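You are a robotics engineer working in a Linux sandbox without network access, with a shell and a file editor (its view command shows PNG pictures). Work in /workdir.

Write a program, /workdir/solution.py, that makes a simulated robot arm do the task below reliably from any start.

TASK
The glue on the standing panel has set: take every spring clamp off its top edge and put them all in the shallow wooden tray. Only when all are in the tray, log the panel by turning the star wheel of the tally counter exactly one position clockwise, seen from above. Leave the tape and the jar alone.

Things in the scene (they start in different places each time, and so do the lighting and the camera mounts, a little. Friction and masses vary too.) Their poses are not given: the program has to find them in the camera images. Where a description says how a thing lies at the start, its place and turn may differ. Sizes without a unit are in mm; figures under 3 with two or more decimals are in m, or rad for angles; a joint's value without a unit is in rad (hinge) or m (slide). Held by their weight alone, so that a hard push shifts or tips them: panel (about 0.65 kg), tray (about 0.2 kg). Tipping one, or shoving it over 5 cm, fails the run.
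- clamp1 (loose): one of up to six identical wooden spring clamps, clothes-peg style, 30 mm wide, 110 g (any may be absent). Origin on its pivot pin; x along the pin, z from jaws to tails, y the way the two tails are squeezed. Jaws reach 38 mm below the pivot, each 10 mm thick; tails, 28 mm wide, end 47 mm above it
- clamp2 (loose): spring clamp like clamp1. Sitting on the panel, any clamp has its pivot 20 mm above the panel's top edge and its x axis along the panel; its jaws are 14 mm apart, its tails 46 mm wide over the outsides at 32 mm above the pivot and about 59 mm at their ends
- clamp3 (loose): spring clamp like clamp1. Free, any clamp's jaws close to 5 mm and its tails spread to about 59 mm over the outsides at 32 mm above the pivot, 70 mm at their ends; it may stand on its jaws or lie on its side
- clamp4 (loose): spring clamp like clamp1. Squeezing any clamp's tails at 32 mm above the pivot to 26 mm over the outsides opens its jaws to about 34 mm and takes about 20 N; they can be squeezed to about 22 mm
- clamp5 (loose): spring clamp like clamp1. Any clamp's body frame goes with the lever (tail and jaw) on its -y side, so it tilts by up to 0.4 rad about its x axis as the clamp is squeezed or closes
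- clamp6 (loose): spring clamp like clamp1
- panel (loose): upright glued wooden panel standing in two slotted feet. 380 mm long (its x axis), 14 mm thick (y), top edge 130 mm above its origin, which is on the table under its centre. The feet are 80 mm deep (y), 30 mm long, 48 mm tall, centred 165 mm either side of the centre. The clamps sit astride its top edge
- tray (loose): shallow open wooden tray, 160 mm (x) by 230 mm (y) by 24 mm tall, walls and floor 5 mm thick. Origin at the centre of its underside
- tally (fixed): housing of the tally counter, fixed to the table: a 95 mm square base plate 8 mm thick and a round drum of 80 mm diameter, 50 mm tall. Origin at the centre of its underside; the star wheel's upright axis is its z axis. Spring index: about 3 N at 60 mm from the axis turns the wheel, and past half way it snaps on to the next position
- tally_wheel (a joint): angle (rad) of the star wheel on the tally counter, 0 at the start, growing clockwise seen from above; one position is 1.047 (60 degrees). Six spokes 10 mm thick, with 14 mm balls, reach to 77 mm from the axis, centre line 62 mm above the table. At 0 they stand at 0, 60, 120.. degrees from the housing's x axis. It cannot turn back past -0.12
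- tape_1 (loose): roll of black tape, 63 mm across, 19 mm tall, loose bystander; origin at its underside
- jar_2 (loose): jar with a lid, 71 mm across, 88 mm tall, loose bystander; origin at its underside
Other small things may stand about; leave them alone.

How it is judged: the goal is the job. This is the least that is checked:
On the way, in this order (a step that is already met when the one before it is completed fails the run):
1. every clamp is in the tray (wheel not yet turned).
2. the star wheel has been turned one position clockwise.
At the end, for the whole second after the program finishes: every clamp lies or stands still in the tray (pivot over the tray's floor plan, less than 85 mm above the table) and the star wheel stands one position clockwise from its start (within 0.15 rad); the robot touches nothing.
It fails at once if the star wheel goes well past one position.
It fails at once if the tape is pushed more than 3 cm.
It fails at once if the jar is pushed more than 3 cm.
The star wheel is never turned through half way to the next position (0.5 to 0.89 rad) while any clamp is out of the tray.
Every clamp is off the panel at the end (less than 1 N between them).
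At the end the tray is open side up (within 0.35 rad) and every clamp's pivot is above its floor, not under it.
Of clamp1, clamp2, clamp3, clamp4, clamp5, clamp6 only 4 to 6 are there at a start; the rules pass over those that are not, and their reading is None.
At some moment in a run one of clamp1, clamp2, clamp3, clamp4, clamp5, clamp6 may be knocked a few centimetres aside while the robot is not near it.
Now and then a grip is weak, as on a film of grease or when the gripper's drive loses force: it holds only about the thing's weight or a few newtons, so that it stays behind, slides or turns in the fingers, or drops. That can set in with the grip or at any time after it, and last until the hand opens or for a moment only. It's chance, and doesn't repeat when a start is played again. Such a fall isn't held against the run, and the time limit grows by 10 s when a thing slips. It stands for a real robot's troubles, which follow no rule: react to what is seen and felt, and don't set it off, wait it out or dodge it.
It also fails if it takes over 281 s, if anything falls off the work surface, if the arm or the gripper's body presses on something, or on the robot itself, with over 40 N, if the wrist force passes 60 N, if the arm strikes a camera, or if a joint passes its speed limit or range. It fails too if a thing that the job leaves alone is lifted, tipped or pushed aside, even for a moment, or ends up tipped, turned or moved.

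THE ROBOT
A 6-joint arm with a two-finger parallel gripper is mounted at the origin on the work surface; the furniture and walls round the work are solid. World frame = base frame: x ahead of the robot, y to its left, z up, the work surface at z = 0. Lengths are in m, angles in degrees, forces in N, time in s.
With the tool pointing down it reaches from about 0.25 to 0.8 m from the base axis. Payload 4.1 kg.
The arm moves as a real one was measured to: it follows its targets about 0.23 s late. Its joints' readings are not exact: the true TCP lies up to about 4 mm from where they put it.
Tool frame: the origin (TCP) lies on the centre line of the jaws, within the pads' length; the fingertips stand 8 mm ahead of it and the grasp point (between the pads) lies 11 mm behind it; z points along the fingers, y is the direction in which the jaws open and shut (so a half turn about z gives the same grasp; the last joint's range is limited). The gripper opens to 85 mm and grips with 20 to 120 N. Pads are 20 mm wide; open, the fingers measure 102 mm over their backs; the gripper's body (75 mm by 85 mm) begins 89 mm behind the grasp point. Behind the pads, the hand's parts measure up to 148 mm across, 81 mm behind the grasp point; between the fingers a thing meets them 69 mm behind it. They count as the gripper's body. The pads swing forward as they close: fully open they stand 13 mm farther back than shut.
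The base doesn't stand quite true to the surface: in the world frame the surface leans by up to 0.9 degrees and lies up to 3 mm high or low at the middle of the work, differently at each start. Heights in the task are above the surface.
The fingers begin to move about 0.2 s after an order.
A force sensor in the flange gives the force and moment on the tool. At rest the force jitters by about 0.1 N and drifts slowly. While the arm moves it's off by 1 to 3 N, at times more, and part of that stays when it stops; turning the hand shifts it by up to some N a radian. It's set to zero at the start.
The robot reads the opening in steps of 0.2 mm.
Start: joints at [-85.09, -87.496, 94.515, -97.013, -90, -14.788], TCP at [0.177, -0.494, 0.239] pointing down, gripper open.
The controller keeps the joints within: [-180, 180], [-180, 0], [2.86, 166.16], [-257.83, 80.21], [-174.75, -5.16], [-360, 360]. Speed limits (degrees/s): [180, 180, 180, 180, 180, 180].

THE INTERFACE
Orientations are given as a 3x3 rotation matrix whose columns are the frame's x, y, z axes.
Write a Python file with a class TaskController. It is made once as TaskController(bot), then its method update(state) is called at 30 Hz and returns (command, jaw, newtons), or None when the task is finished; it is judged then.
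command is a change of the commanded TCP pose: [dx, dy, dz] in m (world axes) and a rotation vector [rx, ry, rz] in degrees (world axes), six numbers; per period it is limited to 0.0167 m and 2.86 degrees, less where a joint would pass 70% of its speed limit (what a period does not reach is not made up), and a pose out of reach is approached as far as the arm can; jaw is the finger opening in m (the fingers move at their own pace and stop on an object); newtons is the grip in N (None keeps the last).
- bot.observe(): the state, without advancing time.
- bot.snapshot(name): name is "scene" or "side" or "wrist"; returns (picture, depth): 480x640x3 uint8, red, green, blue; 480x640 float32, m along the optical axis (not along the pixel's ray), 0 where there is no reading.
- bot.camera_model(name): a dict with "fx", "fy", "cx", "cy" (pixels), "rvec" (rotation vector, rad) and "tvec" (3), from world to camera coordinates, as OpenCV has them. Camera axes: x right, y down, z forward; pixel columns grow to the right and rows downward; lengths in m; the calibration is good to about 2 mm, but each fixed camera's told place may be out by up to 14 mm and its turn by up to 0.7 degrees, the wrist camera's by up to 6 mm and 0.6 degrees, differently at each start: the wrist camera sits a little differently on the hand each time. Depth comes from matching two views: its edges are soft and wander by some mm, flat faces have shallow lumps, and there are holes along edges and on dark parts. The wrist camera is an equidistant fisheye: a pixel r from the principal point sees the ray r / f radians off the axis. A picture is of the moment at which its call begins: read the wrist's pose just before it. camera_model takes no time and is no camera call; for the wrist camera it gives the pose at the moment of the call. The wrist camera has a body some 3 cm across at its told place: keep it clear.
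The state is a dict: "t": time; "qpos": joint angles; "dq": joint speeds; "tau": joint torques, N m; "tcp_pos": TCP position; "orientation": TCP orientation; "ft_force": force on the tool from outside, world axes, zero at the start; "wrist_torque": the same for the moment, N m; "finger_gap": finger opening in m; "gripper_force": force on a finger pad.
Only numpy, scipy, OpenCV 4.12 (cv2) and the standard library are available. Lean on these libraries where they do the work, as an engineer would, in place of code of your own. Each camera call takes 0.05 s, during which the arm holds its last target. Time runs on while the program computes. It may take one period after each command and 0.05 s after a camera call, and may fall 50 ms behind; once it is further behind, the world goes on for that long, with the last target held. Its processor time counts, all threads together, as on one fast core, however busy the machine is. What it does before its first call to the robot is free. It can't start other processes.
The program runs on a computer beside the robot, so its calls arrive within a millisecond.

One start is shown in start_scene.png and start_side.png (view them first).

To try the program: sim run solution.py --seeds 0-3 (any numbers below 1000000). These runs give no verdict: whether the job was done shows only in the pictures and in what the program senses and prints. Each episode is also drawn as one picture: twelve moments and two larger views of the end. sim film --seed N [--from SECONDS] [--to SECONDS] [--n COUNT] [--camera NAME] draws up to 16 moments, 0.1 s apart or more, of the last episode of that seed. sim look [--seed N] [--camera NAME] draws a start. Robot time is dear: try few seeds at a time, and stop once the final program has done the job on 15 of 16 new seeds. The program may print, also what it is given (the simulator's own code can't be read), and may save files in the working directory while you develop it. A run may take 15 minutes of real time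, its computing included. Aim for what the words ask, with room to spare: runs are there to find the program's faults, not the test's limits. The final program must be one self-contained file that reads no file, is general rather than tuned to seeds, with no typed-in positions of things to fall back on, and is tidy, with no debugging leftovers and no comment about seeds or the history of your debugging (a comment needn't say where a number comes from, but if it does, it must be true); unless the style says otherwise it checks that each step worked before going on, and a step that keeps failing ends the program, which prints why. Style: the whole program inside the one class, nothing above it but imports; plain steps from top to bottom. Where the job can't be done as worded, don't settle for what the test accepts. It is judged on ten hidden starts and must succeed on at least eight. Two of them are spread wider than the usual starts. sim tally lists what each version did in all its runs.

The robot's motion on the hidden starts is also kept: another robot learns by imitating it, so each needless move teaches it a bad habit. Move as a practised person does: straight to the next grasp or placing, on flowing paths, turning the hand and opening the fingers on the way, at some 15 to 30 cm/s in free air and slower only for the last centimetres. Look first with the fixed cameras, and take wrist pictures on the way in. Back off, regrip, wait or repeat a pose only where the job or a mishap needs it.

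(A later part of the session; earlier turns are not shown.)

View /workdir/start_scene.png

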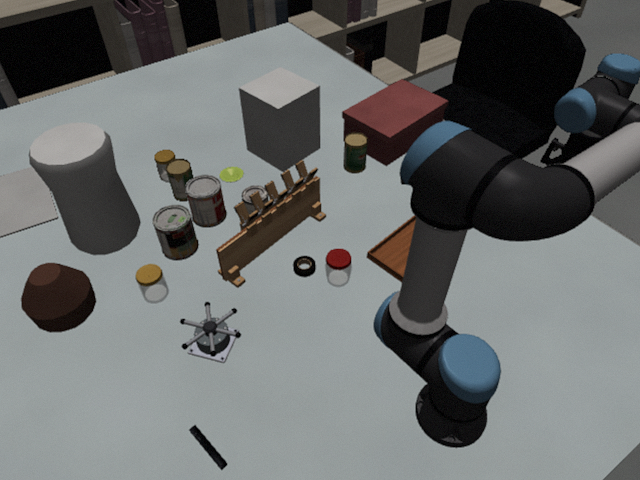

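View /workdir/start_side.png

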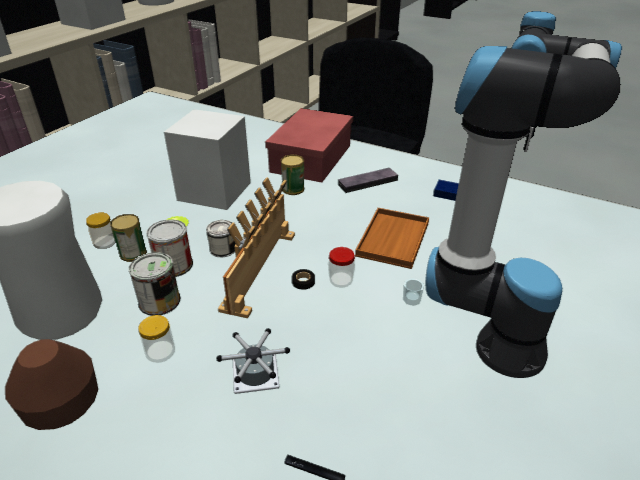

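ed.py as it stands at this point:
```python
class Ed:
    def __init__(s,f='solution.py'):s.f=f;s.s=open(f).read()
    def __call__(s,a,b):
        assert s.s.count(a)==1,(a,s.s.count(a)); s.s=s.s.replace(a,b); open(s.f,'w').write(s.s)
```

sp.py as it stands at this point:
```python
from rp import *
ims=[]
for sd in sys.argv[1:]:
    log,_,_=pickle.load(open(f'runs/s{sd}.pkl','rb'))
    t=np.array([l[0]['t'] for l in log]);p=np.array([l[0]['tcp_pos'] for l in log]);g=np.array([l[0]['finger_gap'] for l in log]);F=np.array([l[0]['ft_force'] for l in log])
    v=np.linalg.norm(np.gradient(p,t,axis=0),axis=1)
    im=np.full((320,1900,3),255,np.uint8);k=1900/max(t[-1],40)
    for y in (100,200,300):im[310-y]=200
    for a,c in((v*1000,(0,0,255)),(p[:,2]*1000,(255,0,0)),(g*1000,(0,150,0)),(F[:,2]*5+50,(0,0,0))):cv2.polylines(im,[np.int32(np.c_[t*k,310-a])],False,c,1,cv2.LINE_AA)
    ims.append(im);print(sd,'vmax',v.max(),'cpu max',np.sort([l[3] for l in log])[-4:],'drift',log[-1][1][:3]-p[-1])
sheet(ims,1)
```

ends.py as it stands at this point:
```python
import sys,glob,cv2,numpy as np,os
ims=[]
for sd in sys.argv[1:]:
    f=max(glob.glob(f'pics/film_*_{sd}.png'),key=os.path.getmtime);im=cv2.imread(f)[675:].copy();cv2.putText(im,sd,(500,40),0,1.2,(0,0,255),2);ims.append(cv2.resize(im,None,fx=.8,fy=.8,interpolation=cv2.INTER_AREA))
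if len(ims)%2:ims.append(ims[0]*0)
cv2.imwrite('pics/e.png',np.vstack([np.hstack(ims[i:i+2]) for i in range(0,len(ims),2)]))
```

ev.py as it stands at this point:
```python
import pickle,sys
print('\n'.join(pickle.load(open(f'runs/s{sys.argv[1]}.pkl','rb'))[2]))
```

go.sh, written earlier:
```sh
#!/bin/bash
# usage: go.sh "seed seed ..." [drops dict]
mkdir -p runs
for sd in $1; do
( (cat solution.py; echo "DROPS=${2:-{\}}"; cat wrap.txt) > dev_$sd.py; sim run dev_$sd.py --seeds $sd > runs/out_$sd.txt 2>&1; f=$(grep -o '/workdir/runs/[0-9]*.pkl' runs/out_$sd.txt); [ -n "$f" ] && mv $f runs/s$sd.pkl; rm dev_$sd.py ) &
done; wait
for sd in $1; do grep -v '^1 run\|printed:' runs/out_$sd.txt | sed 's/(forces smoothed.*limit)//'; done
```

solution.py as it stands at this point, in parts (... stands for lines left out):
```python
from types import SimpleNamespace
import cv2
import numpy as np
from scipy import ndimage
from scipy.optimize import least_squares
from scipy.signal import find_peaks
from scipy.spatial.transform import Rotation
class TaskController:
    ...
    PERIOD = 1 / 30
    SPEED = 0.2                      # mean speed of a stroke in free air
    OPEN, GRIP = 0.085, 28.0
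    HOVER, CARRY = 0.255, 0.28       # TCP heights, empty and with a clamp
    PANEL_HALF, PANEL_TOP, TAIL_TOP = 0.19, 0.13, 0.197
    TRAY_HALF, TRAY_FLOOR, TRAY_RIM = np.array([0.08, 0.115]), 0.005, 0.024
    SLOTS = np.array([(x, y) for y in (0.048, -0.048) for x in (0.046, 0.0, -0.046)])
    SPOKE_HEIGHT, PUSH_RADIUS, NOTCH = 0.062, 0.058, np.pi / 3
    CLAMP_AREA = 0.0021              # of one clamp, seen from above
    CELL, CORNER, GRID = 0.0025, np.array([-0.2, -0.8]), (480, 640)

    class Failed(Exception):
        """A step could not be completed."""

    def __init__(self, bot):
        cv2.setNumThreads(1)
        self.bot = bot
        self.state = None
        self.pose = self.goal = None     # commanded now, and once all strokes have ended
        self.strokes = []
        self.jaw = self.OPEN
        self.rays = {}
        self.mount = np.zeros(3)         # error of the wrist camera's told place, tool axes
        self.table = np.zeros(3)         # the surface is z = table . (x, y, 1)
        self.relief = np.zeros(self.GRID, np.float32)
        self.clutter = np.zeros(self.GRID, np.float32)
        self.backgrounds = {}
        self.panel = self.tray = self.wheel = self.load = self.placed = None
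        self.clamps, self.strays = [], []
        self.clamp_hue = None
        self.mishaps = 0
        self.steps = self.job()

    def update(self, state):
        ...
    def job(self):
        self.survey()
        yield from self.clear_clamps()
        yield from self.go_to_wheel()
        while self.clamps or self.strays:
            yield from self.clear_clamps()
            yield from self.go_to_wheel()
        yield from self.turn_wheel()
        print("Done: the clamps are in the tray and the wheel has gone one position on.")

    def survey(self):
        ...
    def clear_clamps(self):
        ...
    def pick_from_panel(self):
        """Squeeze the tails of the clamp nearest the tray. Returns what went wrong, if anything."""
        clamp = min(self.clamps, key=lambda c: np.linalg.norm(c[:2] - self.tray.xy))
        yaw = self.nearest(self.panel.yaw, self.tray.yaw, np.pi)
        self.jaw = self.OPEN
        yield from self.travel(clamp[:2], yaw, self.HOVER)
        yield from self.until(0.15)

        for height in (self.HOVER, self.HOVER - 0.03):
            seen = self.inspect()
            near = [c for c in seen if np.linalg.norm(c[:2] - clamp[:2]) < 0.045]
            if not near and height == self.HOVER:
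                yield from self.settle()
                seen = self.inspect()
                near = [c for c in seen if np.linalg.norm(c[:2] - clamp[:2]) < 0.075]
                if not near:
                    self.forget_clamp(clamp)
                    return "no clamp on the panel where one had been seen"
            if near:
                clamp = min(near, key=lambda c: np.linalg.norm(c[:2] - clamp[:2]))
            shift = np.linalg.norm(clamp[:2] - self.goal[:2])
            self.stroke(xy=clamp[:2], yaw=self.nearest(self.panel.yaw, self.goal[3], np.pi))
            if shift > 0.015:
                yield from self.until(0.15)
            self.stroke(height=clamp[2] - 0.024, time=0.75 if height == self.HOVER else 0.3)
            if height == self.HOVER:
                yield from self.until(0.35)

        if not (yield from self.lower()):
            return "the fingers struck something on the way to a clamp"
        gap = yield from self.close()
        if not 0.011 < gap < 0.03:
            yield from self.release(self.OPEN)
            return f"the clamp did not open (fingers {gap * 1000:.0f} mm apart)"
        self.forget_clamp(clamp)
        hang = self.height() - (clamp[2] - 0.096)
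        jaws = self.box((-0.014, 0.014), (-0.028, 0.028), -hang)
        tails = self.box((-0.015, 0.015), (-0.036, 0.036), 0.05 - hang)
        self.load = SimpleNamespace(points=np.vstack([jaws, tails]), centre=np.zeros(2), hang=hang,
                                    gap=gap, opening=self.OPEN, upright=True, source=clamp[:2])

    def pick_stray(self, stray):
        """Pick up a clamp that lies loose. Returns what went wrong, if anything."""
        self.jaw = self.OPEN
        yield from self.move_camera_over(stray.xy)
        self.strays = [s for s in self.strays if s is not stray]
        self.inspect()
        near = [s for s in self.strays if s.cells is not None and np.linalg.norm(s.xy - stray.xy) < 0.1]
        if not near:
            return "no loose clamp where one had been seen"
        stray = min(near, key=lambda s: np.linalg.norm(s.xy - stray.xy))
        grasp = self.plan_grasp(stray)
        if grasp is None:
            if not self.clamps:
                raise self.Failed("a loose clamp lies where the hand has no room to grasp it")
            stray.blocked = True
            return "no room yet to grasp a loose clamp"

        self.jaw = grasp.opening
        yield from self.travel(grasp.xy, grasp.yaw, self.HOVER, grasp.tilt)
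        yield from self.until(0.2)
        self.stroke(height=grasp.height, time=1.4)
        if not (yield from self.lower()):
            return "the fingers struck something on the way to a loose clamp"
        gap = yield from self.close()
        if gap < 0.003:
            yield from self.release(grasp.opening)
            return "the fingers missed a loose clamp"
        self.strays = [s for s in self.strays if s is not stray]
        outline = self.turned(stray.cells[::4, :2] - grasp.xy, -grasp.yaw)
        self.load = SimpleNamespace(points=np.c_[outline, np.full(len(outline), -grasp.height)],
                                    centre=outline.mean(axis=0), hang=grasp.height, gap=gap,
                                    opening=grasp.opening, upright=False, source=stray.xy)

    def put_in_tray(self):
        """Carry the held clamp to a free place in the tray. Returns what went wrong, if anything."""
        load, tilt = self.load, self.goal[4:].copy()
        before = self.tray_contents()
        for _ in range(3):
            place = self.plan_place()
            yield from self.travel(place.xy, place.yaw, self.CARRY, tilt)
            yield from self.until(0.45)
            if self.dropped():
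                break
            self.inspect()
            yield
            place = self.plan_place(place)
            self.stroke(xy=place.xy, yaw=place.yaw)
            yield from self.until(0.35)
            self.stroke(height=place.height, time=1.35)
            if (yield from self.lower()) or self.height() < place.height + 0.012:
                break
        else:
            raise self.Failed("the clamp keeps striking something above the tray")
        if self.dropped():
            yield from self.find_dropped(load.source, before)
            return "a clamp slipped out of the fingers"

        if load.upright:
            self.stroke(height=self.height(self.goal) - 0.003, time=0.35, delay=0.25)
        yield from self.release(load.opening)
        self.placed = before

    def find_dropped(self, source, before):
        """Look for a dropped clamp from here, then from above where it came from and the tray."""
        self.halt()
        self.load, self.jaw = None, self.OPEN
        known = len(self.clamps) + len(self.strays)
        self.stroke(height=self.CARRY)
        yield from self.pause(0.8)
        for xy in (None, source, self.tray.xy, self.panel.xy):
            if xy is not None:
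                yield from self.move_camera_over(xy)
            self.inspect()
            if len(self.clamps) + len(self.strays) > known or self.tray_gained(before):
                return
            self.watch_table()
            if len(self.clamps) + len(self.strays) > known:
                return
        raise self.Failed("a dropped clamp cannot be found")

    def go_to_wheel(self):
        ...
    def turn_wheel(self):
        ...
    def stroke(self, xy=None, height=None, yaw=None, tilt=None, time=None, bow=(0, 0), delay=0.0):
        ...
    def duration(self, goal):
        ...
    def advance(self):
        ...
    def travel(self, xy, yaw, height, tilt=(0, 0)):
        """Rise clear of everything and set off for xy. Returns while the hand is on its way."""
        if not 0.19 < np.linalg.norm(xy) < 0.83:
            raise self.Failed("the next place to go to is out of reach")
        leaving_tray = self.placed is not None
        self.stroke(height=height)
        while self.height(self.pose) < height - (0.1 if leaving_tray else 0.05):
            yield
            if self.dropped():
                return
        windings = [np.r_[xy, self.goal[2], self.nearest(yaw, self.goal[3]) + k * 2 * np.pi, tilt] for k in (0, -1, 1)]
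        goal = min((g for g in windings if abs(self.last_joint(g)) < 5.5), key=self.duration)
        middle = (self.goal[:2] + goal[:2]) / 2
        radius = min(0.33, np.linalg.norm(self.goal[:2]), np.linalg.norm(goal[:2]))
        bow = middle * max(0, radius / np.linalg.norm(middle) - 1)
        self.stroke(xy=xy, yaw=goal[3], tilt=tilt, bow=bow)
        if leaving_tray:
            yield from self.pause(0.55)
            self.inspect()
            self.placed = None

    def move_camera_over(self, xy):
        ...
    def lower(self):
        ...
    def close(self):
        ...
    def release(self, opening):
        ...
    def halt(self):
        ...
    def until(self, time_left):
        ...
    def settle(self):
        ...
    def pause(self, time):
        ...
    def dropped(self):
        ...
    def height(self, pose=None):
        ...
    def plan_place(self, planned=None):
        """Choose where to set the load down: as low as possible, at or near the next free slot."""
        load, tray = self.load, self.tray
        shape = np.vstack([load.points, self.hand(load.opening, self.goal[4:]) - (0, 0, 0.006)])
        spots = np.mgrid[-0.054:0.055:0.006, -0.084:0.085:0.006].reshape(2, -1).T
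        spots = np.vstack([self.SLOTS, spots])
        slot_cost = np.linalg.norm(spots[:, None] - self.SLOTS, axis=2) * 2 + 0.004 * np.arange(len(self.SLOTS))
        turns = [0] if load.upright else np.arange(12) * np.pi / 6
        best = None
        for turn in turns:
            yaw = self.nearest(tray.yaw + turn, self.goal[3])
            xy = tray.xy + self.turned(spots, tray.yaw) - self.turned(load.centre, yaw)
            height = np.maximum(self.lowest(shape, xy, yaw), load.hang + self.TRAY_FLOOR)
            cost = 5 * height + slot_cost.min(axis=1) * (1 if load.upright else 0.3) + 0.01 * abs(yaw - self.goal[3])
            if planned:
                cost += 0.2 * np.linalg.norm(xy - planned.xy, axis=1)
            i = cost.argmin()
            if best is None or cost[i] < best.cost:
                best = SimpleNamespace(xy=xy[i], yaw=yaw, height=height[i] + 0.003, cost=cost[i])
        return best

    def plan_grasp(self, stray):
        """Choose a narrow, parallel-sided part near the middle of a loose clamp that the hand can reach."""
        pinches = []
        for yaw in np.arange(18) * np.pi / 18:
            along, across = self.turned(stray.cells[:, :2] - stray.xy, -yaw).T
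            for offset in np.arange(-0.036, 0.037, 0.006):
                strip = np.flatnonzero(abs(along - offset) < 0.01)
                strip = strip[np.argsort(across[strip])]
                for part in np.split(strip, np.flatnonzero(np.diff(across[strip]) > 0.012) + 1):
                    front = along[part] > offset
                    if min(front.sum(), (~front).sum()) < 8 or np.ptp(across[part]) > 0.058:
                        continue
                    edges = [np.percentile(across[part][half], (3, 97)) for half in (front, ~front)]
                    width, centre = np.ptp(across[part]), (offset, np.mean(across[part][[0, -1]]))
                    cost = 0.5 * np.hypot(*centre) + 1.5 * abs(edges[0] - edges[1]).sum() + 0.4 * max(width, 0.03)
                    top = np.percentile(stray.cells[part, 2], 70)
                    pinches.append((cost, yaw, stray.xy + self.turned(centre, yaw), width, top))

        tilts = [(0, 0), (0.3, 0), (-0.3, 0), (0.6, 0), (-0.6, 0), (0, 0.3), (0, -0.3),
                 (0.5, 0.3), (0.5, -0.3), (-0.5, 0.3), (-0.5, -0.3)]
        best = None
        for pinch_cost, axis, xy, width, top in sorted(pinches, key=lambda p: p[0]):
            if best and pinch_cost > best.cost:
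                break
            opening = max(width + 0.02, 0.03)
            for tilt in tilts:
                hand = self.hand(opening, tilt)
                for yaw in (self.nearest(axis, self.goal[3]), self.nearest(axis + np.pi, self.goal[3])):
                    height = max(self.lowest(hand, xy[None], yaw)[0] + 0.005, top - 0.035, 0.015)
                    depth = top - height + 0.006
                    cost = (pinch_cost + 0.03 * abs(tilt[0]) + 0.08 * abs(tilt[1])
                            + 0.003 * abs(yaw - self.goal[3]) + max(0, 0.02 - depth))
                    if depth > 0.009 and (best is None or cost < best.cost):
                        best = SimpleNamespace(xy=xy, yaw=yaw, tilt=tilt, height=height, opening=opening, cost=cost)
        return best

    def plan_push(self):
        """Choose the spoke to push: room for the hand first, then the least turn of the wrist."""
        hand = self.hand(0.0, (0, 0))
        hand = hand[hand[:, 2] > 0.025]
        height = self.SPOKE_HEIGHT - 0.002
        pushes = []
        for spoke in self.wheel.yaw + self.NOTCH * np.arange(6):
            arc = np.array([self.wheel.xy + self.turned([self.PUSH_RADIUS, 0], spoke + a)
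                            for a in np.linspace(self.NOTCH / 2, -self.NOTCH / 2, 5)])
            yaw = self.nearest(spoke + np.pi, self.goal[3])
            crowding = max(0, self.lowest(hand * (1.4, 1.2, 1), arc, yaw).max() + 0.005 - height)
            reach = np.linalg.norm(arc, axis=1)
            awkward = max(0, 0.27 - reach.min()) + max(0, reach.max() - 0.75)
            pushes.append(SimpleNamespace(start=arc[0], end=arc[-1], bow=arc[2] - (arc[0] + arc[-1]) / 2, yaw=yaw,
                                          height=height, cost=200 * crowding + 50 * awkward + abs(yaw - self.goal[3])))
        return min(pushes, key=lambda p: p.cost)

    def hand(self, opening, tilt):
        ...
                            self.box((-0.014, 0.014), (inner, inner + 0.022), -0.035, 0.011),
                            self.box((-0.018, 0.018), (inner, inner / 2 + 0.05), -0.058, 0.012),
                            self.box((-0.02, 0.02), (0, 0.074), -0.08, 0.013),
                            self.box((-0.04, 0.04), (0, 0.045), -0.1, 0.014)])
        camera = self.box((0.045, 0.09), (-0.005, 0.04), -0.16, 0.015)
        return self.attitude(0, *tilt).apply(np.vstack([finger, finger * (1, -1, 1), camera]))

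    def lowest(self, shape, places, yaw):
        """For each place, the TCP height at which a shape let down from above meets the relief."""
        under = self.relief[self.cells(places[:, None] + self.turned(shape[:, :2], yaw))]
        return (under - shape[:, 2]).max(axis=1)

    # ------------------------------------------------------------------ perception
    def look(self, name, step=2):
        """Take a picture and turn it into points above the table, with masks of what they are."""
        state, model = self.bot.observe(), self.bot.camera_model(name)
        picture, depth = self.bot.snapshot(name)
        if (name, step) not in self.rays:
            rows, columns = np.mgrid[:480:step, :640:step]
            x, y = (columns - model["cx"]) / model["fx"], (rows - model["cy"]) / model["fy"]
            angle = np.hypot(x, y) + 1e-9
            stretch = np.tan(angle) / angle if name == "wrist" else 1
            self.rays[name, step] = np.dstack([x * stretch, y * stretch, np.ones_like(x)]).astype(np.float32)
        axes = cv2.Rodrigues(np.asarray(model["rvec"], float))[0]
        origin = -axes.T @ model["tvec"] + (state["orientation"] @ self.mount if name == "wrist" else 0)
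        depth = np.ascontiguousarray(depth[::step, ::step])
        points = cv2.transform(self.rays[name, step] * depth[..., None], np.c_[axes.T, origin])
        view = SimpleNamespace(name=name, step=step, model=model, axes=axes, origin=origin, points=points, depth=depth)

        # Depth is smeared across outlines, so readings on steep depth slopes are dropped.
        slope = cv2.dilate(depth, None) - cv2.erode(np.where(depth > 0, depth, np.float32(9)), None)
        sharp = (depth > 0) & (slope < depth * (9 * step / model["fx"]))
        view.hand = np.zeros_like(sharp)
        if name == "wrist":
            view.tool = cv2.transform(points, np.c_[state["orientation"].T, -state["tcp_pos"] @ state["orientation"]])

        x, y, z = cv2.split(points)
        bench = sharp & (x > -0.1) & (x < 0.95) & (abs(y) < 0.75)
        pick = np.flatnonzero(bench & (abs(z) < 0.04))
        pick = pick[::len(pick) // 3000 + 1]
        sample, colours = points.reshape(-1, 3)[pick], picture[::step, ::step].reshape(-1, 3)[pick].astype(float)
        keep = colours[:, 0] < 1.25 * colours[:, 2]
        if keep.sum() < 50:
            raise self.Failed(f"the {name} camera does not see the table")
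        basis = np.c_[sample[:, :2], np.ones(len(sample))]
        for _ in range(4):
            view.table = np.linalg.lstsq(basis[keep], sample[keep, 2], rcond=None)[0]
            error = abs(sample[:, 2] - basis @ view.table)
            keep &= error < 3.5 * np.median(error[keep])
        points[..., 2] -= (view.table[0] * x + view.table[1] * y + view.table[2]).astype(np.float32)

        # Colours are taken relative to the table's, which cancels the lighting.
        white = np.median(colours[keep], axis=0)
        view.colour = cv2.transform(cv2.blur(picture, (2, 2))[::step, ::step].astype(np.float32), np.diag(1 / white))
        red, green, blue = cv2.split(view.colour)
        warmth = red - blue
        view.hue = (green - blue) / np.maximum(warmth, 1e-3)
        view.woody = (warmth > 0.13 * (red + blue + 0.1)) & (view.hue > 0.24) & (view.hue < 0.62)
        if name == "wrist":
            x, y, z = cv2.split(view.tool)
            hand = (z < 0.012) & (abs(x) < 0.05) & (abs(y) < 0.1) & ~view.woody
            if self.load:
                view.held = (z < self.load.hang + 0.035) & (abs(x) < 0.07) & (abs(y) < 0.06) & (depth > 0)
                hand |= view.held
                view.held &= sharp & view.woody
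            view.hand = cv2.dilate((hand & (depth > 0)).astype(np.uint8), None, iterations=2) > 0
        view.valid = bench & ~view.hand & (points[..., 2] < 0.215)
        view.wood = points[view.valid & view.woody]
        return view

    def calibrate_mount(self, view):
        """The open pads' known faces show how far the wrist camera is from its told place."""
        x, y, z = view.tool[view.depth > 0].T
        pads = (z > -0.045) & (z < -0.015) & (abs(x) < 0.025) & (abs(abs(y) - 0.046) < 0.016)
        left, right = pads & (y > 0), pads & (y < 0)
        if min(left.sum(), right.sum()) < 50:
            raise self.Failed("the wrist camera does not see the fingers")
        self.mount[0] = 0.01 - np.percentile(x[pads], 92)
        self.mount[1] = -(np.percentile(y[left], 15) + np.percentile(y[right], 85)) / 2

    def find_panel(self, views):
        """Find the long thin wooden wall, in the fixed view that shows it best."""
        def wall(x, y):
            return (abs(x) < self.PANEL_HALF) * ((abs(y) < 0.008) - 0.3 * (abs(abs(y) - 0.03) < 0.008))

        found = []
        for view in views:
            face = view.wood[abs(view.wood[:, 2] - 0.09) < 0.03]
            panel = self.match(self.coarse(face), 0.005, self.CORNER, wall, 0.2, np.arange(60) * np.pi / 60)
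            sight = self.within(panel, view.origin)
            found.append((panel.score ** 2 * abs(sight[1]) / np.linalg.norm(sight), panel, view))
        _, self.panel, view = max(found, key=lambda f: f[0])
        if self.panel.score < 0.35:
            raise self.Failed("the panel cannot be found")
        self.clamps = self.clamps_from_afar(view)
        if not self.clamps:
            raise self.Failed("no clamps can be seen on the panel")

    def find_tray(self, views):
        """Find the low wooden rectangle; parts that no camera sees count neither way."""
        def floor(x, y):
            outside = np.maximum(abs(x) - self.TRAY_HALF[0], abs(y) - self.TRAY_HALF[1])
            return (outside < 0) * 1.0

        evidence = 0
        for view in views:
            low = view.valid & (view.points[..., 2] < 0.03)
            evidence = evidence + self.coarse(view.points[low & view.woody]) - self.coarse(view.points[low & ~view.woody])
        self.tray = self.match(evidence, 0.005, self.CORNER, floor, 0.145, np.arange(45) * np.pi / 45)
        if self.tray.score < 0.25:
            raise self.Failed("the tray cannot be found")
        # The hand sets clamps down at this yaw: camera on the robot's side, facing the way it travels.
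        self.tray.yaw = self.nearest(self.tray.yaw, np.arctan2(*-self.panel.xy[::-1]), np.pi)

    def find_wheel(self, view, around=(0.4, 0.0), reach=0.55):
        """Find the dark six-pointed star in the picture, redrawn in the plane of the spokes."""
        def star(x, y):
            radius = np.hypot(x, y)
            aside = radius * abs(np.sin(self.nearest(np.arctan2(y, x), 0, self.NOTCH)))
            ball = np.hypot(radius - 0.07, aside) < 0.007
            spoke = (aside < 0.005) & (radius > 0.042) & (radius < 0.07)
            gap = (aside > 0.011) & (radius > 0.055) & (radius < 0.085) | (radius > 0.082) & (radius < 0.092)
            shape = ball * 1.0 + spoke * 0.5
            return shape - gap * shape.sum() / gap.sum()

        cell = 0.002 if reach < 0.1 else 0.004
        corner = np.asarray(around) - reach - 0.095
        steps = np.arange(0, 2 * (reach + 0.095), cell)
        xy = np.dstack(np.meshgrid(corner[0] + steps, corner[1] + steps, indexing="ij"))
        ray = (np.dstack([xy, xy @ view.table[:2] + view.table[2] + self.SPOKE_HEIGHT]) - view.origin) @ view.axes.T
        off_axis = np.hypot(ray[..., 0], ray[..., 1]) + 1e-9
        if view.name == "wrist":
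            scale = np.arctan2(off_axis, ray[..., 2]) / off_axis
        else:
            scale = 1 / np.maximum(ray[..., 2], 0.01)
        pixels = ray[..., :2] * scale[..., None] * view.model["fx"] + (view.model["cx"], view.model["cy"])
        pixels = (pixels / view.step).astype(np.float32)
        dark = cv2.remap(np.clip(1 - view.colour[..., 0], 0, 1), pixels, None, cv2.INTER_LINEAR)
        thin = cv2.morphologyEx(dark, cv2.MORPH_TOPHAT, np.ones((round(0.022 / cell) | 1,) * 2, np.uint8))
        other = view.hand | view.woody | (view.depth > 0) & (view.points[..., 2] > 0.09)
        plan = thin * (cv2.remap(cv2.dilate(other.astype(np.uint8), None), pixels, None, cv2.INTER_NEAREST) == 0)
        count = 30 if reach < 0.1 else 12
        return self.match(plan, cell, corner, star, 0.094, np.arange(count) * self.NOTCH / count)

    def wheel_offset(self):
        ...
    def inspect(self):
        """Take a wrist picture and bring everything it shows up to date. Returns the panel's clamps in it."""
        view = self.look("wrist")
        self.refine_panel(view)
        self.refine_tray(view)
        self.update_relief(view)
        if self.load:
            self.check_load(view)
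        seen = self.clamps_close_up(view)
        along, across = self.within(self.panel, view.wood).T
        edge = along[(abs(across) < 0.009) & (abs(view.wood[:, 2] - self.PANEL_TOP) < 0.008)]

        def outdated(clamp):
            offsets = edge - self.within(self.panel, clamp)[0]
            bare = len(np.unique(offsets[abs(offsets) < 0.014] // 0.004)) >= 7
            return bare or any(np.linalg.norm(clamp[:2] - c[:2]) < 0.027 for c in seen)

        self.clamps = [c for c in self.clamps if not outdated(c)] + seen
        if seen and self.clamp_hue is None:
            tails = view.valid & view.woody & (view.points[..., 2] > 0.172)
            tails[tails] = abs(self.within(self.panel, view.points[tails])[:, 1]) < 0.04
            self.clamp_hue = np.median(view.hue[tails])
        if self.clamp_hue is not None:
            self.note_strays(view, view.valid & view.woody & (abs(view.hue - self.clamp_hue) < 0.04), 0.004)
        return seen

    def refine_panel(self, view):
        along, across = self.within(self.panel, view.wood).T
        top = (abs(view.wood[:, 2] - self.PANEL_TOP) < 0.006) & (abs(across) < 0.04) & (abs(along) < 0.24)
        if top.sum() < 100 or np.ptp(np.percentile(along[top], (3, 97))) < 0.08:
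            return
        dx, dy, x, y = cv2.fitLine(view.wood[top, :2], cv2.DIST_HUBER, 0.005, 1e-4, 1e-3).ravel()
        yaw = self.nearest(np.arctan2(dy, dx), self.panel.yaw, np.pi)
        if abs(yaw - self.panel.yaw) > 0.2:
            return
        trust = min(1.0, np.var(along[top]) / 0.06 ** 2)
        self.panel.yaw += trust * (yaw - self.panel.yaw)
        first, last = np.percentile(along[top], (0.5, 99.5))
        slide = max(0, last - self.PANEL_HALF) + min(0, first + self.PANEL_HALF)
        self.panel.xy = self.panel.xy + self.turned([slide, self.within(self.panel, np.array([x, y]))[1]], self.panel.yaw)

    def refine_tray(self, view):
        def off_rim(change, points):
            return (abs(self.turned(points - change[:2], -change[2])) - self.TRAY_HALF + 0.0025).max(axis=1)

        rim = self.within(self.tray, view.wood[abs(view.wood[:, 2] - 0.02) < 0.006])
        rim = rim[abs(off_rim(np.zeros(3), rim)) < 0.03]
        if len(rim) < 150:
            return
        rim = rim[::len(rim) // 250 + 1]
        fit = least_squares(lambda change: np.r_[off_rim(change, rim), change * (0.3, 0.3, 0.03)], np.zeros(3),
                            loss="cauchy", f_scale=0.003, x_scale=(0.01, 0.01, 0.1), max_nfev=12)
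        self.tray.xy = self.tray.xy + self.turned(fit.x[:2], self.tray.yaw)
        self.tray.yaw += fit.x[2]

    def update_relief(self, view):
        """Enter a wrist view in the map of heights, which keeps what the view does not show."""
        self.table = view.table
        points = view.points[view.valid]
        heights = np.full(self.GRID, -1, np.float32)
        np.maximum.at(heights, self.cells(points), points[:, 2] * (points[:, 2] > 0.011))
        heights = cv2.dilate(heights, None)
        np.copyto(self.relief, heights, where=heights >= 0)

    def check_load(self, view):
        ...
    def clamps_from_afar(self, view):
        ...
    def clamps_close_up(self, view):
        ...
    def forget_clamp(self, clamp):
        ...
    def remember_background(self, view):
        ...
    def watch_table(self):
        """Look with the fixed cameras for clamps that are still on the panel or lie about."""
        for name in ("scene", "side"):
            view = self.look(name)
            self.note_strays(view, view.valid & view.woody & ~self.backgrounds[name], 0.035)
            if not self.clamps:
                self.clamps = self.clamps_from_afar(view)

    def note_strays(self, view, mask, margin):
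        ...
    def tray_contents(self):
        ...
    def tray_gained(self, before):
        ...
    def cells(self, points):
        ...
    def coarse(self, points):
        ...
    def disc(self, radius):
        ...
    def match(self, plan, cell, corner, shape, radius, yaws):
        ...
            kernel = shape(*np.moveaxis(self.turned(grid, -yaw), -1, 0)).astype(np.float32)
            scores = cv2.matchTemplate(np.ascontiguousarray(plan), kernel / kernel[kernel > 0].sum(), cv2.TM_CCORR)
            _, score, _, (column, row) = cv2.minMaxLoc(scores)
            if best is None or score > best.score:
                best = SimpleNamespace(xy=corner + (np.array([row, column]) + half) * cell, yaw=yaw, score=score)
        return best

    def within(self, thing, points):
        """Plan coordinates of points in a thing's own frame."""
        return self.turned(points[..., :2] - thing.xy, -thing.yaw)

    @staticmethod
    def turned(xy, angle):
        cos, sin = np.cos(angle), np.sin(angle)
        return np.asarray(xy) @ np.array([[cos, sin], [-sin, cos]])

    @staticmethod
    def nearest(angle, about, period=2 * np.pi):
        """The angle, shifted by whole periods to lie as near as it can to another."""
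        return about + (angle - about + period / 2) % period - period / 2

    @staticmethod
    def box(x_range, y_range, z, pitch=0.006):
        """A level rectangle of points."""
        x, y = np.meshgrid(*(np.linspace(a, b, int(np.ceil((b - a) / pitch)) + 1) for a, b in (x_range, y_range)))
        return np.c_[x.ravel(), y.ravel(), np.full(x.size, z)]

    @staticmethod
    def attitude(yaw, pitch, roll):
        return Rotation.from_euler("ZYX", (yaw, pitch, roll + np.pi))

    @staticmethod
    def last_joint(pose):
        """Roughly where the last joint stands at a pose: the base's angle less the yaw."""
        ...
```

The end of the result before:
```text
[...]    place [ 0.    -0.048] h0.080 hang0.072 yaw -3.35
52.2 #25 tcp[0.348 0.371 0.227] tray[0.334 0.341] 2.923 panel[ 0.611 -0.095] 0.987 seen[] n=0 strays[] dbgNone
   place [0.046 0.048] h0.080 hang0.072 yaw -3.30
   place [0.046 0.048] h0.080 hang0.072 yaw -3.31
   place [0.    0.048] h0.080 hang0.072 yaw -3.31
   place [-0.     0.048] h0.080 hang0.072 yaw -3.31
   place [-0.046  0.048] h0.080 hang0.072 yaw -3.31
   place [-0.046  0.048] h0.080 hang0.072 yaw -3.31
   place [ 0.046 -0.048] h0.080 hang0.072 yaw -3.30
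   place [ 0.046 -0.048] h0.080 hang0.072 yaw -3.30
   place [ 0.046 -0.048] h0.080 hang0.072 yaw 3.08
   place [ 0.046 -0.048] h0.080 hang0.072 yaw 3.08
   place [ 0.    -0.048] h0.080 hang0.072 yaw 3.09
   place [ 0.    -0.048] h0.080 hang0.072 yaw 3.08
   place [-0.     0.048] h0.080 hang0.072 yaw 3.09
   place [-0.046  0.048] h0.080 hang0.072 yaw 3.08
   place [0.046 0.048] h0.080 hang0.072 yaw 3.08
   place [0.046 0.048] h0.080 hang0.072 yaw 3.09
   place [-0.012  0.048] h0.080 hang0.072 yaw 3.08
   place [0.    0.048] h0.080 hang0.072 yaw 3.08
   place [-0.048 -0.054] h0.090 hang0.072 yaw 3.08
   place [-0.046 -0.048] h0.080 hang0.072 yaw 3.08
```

```bash
cd /workdir; python3 - <<'E'
from ed import Ed
rep=Ed()
s=rep.s
def between(a,b,new):
    i=rep.s.index(a);j=rep.s.index(b,i);rep(rep.s[i:j],new)
between('''        yield from self.until(0.15)

        for height in''','''        gap = yield from self.close()
        if not 0.011''','''        yield from self.until(0.4)
        clamp = self.closest(self.inspect(), clamp, 0.04, clamp)
        self.aim_at(clamp, 1.0)
        yield from self.until(0.55)

        # A second picture, from just above the tails, settles the aim or shows that the clamp has moved.
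        seen = self.closest(self.inspect(), clamp, 0.012)
        if seen is not None:
            self.aim_at(seen, 0.35)
        else:
            self.halt()
            yield from self.travel(clamp[:2], yaw, self.HOVER)
            yield from self.settle()
            seen = self.closest(self.inspect(), clamp, 0.08)
            if seen is None:
                self.forget_clamp(clamp)
                return "no clamp on the panel where one had been seen"
            self.stroke(xy=seen[:2])
            yield from self.until(0.2)
            self.aim_at(seen, 0.8)
        clamp = seen
        if not (yield from self.lower()):
            return "the fingers struck something on the way to a clamp"

''')
rep('''    def pick_stray(self''','''    def aim_at(self, clamp, time):
        self.stroke(xy=clamp[:2], yaw=self.nearest(self.panel.yaw, self.goal[3], np.pi), time=min(time, 0.5))
        self.stroke(height=clamp[2] - 0.024, time=time)

    def pick_stray(self''')
rep('''    def within(self''','''    @staticmethod
    def closest(points, target, limit, default=None):
        """The point nearest the target in plan, if one lies within the limit."""
        near = [p for p in points if np.linalg.norm(p[:2] - target[:2]) < limit]
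        return min(near, key=lambda p: np.linalg.norm(p[:2] - target[:2]), default=default)

    def within(self''')
rep('''        self.placed = before
''','''        self.stroke(height=self.HOVER)
        yield from self.until(0.4)
        self.inspect()
        if not self.tray_gained(before):
            yield from self.find_dropped(load.source, before)
            return "a clamp did not stay where it was put"
''')
rep(" = self.placed = None"," = None")
rep('''        leaving_tray = self.placed is not None
        self.stroke(height=height)
        while self.height(self.pose) < height - (0.1 if leaving_tray else 0.05):
''','''        clear = height - 0.06 if self.load else np.clip(self.height() + 0.04, height - 0.1, height - 0.03)
        self.stroke(height=height)
        while self.height(self.pose) < clear:
''')
rep('''        if leaving_tray:
            yield from self.pause(0.55)
            self.inspect()
            self.placed = None
''','')
rep("        known = len(self.clamps) + len(self.strays)\n","        known = self.outside\n")
rep("            if len(self.clamps) + len(self.strays) > known or self.tray_gained(before):","            if len(self.clamps) + len(self.strays) > known or self.tray_gained(before):")
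rep("        known = self.outside\n","")
rep("def find_dropped(self, source, before):","def find_dropped(self, source, before, known):")
rep.s=rep.s.replace("self.find_dropped(load.source, before)","self.find_dropped(load.source, before, known)")
rep("        before = self.tray_contents()\n","        before, known = self.tray_contents(), len(self.clamps) + len(self.strays)\n")
rep('''            yield from self.until(0.35)
            self.stroke(height=place.height, time=1.35)''','''            yield from self.until(0.45)
            self.stroke(height=place.height, time=1.4)''')
rep('''            yield from self.until(0.45)
            if self.dropped():''','''            yield from self.until(0.55)
            if self.dropped():''')
rep('''            self.stroke(xy=place.xy, yaw=place.yaw)
''','''            self.stroke(xy=place.xy, yaw=place.yaw, time=0.2 + self.duration(np.r_[place.xy, self.goal[2], place.yaw, tilt]))
''')
rep('''        yield from self.turn_wheel()
''','''        yield from self.turn_wheel()
        self.watch_table()
        yield from self.clear_clamps()
''')
# near views only
rep('''        view.wood = points[view.valid & view.woody]
''','''        view.wood = points[view.valid & view.woody]
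''')
between('''        seen = self.clamps_close_up(view)''','''        if seen and self.clamp_hue''','''        seen = [c for c in self.clamps_close_up(view) if np.linalg.norm(c[:2] - view.origin[:2]) < self.NEAR]
        near = view.wood[np.linalg.norm(view.wood[:, :2] - view.origin[:2], axis=1) < self.NEAR]
        along, across = self.within(self.panel, near).T
        edge = along[(abs(across) < 0.009) & (abs(near[:, 2] - self.PANEL_TOP) < 0.008)]
        fresh = [self.within(self.panel, c)[0] for c in seen]

        def outdated(clamp):
            place = self.within(self.panel, clamp)[0]
            bare = len(np.unique((edge - place)[abs(edge - place) < 0.014] // 0.004)) >= 7
            return bare or (seen and min(fresh) - 0.027 < place < max(fresh) + 0.027)

        self.clamps = [c for c in self.clamps if not outdated(c)] + seen
''')
rep("    CLAMP_AREA =","    NEAR = 0.2                       # the wrist camera measures well this far from below itself\n    CLAMP_AREA =")
between("    def refine_panel","    def refine_tray",'''    def refine_panel(self, view):
        """Fit the panel's top edge, and carry the known clamps along with the correction."""
        along, across = self.within(self.panel, view.wood).T
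        edge = (abs(view.wood[:, 2] - self.PANEL_TOP) < 0.006) & (abs(across) < 0.045) & (abs(along) < 0.24)
        edge &= np.linalg.norm(view.wood[:, :2] - view.origin[:2], axis=1) < self.NEAR
        if edge.sum() < 100 or abs(self.within(self.panel, view.origin)[1]) > 0.08:
            return
        places = [self.within(self.panel, clamp) for clamp in self.clamps]
        dx, dy, *middle = cv2.fitLine(view.wood[edge, :2], cv2.DIST_HUBER, 0.005, 1e-4, 1e-3).ravel()
        turn = self.nearest(np.arctan2(dy, dx) - self.panel.yaw, 0, np.pi)
        if abs(turn) < 0.25:
            self.panel.yaw += turn * min(1.0, np.var(along[edge]) / 0.06 ** 2)

        # An end of the edge is the panel's end if the camera sees past it.
        slide = 0.0
        for side, end in zip((-1, 1), np.percentile(along[edge], (0.3, 99.7))):
            past = self.panel.xy + self.turned([end + side * 0.01, np.median(across[edge])], self.panel.yaw)
            column, row = np.round(self.project(view, past, self.PANEL_TOP - 0.005)).astype(int)
            in_view = 0 <= row < view.depth.shape[0] and 0 <= column < view.depth.shape[1]
            if side * end > 0.15 and in_view and view.valid[row, column] and view.points[row, column, 2] < 0.06:
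                slide = end - side * self.PANEL_HALF
        self.panel.xy = self.panel.xy + self.turned([slide, self.within(self.panel, np.array(middle))[1]], self.panel.yaw)
        for clamp, place in zip(self.clamps, places):
            if not self.panel.measured:
                clamp[:2] = self.panel.xy + self.turned(place, self.panel.yaw)
        self.panel.measured = True

''')
rep('''        self.clamps = self.clamps_from_afar(view)
        if not self.clamps:''','''        self.panel.measured = False
        self.clamps = self.clamps_from_afar(view)
        if not self.clamps:''')
between('''        ray = (np.dstack''','''        dark = cv2''','''        pixels = self.project(view, xy, self.SPOKE_HEIGHT).astype(np.float32)
''')
rep('''    def calibrate_mount(''','''    @staticmethod
    def project(view, xy, height):
        """Column and row in a view of places at a height above the table."""
        z = xy @ view.table[:2] + view.table[2] + height
        ray = (np.concatenate([xy, z[..., None]], axis=-1) - view.origin) @ view.axes.T
        off_axis = np.hypot(ray[..., :1], ray[..., 1:2]) + 1e-9
        if view.name == "wrist":
            scale = np.arctan2(off_axis, ray[..., 2:]) / off_axis
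        else:
            scale = 1 / np.maximum(ray[..., 2:], 0.01)
        return (ray[..., :2] * scale * view.model["fx"] + (view.model["cx"], view.model["cy"])) / view.step

    def calibrate_mount(''')
rep('''        if len(rim) < 150:
            return
''','''        distance = np.linalg.norm(self.tray.xy - view.origin[:2])
        if len(rim) < 150 or distance > self.tray.seen_from:
            return
        self.tray.seen_from = max(distance, self.NEAR)
''')
rep('''        # The hand sets clamps down''','''        self.tray.seen_from = np.inf
        # The hand sets clamps down''')
rep('''        """Enter a wrist view in the map of heights, which keeps what the view does not show."""''','''        """Enter a wrist view in the map of heights, except where a nearer view has been entered."""''')
rep('''        np.copyto(self.relief, heights, where=heights >= 0)
''','''        rows, columns = np.ogrid[:self.GRID[0], :self.GRID[1]]
        below = (view.origin[:2] - self.CORNER) / self.CELL
        distance = np.hypot(rows - below[0], columns - below[1], dtype=np.float32) * self.CELL
        better = (heights >= 0) & (distance < self.relief_seen_from)
        self.relief[better] = heights[better]
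        self.relief_seen_from[better] = np.maximum(distance[better], self.NEAR)
''')
rep('''        self.clutter = np.zeros''','''        self.relief_seen_from = np.full(self.GRID, np.inf, np.float32)
        self.clutter = np.zeros''')
between('''        shape = np.vstack([load.points''','''            cost = 5 * height''','''        shape = np.vstack([load.points, self.hand(load.opening, self.goal[4:]) - (0, 0, 0.006)])
        spots = np.mgrid[-0.054:0.055:0.006, -0.084:0.085:0.006].reshape(2, -1).T
        spots = np.vstack([self.SLOTS, spots])
        slot_cost = np.linalg.norm(spots[:, None] - self.SLOTS, axis=2) * 3 + 0.008 * np.arange(len(self.SLOTS))

        # The rim is drawn in from its known shape; anything else as low as that is noise.
        relief = np.where(self.relief > self.TRAY_RIM + 0.002, self.relief, 0)
        x, y = self.TRAY_HALF
        rim = self.box((-x, x), (-y, y), 0, self.CELL / 2)[:, :2]
        rim = self.cells(tray.xy + self.turned(rim[(abs(rim) > self.TRAY_HALF - 0.008).any(axis=1)], tray.yaw))
        relief[rim] = np.maximum(relief[rim], self.TRAY_RIM)

        best = None
        for turn in [0] if load.upright else np.arange(12) * np.pi / 6:
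            yaw = self.nearest(tray.yaw + turn, self.goal[3])
            xy = tray.xy + self.turned(spots, tray.yaw) - self.turned(load.centre, yaw)
            height = np.maximum(self.lowest(relief, shape, xy, yaw), load.hang + self.TRAY_FLOOR)
''')
rep("def lowest(self, shape,","def lowest(self, relief, shape,")
rep("under = self.relief[","under = relief[")
rep("self.lowest(hand, xy[None]","self.lowest(self.relief, hand, xy[None]")
rep("self.lowest(hand * (1.4","self.lowest(self.relief, hand * (1.4")
E
./go.sh "2 7 11 9"; python3 sp.py 2 7 11 9; python3 ends.py 2 7 11 9;  for s in 2 7 11 9; do python3 ev.py $s | grep place | cut -c9-32 | tr '\n' ' '; echo;  python3 ev.py $s | grep -o 'n=[0-9]' | tr '\n' ' '; echo; done
```

View /workdir/pics/e.png

View /workdir/pics/d.png

```text
seed 2: ran (58.58 s, 0.18 s of it while the program computed)
  peaks : {'wrist_N': 3.23, 'joint_speed': 0.43}
    wheel 0.31415926535897926 0.0 0.41545408964157104
    Done: the clamps are in the tray and the wheel has gone one position on.
    clamps grips 5 /workdir/runs/220343534.pkl
seed 2 drawn, picture: /workdir/pics/film_21_2.png
seed 7: ran (55.93 s, 0.19 s of it while the program computed)
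  peaks : {'wrist_N': 3.3, 'joint_speed': 0.56}
    wheel 0.3490658503988659 0.034906585039886584 0.4656176269054413
    Done: the clamps are in the tray and the wheel has gone one position on.
    clamps grips 6 /workdir/runs/220333709.pkl
seed 7 drawn, picture: /workdir/pics/film_22_7.png
seed 11: ran (44.73 s, 0.19 s of it while the program computed)
  peaks : {'wrist_N': 3.02, 'joint_speed': 0.36}
    wheel 0.2792526803190926 0.0 0.45848211646080017
    Done: the clamps are in the tray and the wheel has gone one position on.
    clamps grips 4 /workdir/runs/220325472.pkl
seed 11 drawn, picture: /workdir/pics/film_20_11.png
seed 9: ran (49.08 s, 0.18 s of it while the program computed)
  peaks : {'wrist_N': 3.68, 'joint_speed': 0.61}
    wheel 0.3839724354387525 0.0 0.35092419385910034
    Done: the clamps are in the tray and the wheel has gone one position on.
    clamps grips 5 /workdir/runs/220338387.pkl
seed 9 drawn, picture: /workdir/pics/film_23_9.png
2 vmax 0.31120373578939226 cpu max [0.044 0.057 0.067 0.316] drift [-0.     0.     0.005]
7 vmax 0.3112334275009739 cpu max [0.043 0.057 0.067 0.318] drift [-0.     0.     0.005]
11 vmax 0.31149084981463393 cpu max [0.042 0.054 0.061 0.322] drift [-0.    -0.     0.005]
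9 vmax 0.30916899281834387 cpu max [0.044 0.058 0.062 0.313] drift [-0.    -0.     0.005]
 [0.046 0.048] h0.080 ha  [0.046 0.048] h0.080 ha  [-0.     0.048] h0.080   [-0.     0.048] h0.080   [-0.046  0.048] h0.080   [-0.046  0.048] h0.080   [ 0.046 -0.048] h0.080   [ 0.046 -0.048] h0.080   [-0.    -0.048] h0.080   [ 0.    -0.048] h0.080  
n=5 n=5 n=4 n=4 n=4 n=4 n=3 n=3 n=3 n=3 n=2 n=2 n=2 n=2 n=1 n=1 n=1 n=1 n=0 n=0 
 [0.046 0.048] h0.080 ha  [0.046 0.048] h0.080 ha  [0.    0.048] h0.080 ha  [-0.     0.048] h0.080   [-0.046  0.048] h0.080   [-0.046  0.048] h0.080   [ 0.046 -0.048] h0.080   [ 0.046 -0.048] h0.080   [ 0.    -0.048] h0.080   [-0.    -0.048] h0.080   [-0.046 -0.048] h0.080   [-0.046 -0.048] h0.080  
n=6 n=6 n=5 n=5 n=5 n=5 n=4 n=4 n=4 n=4 n=3 n=3 n=3 n=3 n=2 n=2 n=2 n=2 n=1 n=1 n=1 n=1 n=0 n=0 
 [0.046 0.048] h0.080 ha  [0.046 0.048] h0.080 ha  [-0.     0.048] h0.080   [0.    0.048] h0.080 ha  [-0.046  0.048] h0.080   [-0.046  0.048] h0.080   [ 0.046 -0.048] h0.080   [ 0.046 -0.048] h0.080  
n=4 n=4 n=3 n=3 n=3 n=3 n=2 n=2 n=2 n=2 n=1 n=1 n=1 n=1 n=0 n=0 
 [0.046 0.048] h0.080 ha  [0.046 0.048] h0.080 ha  [0.    0.048] h0.080 ha  [-0.     0.048] h0.080   [-0.046  0.048] h0.080   [-0.046  0.048] h0.080   [ 0.046 -0.048] h0.080   [ 0.046 -0.048] h0.080   [-0.046 -0.048] h0.080   [-0.046 -0.048] h0.080  
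n=5 n=5 n=4 n=4 n=4 n=4 n=3 n=3 n=3 n=3 n=2 n=2 n=2 n=2 n=1 n=1 n=1 n=1 n=0 n=0
```

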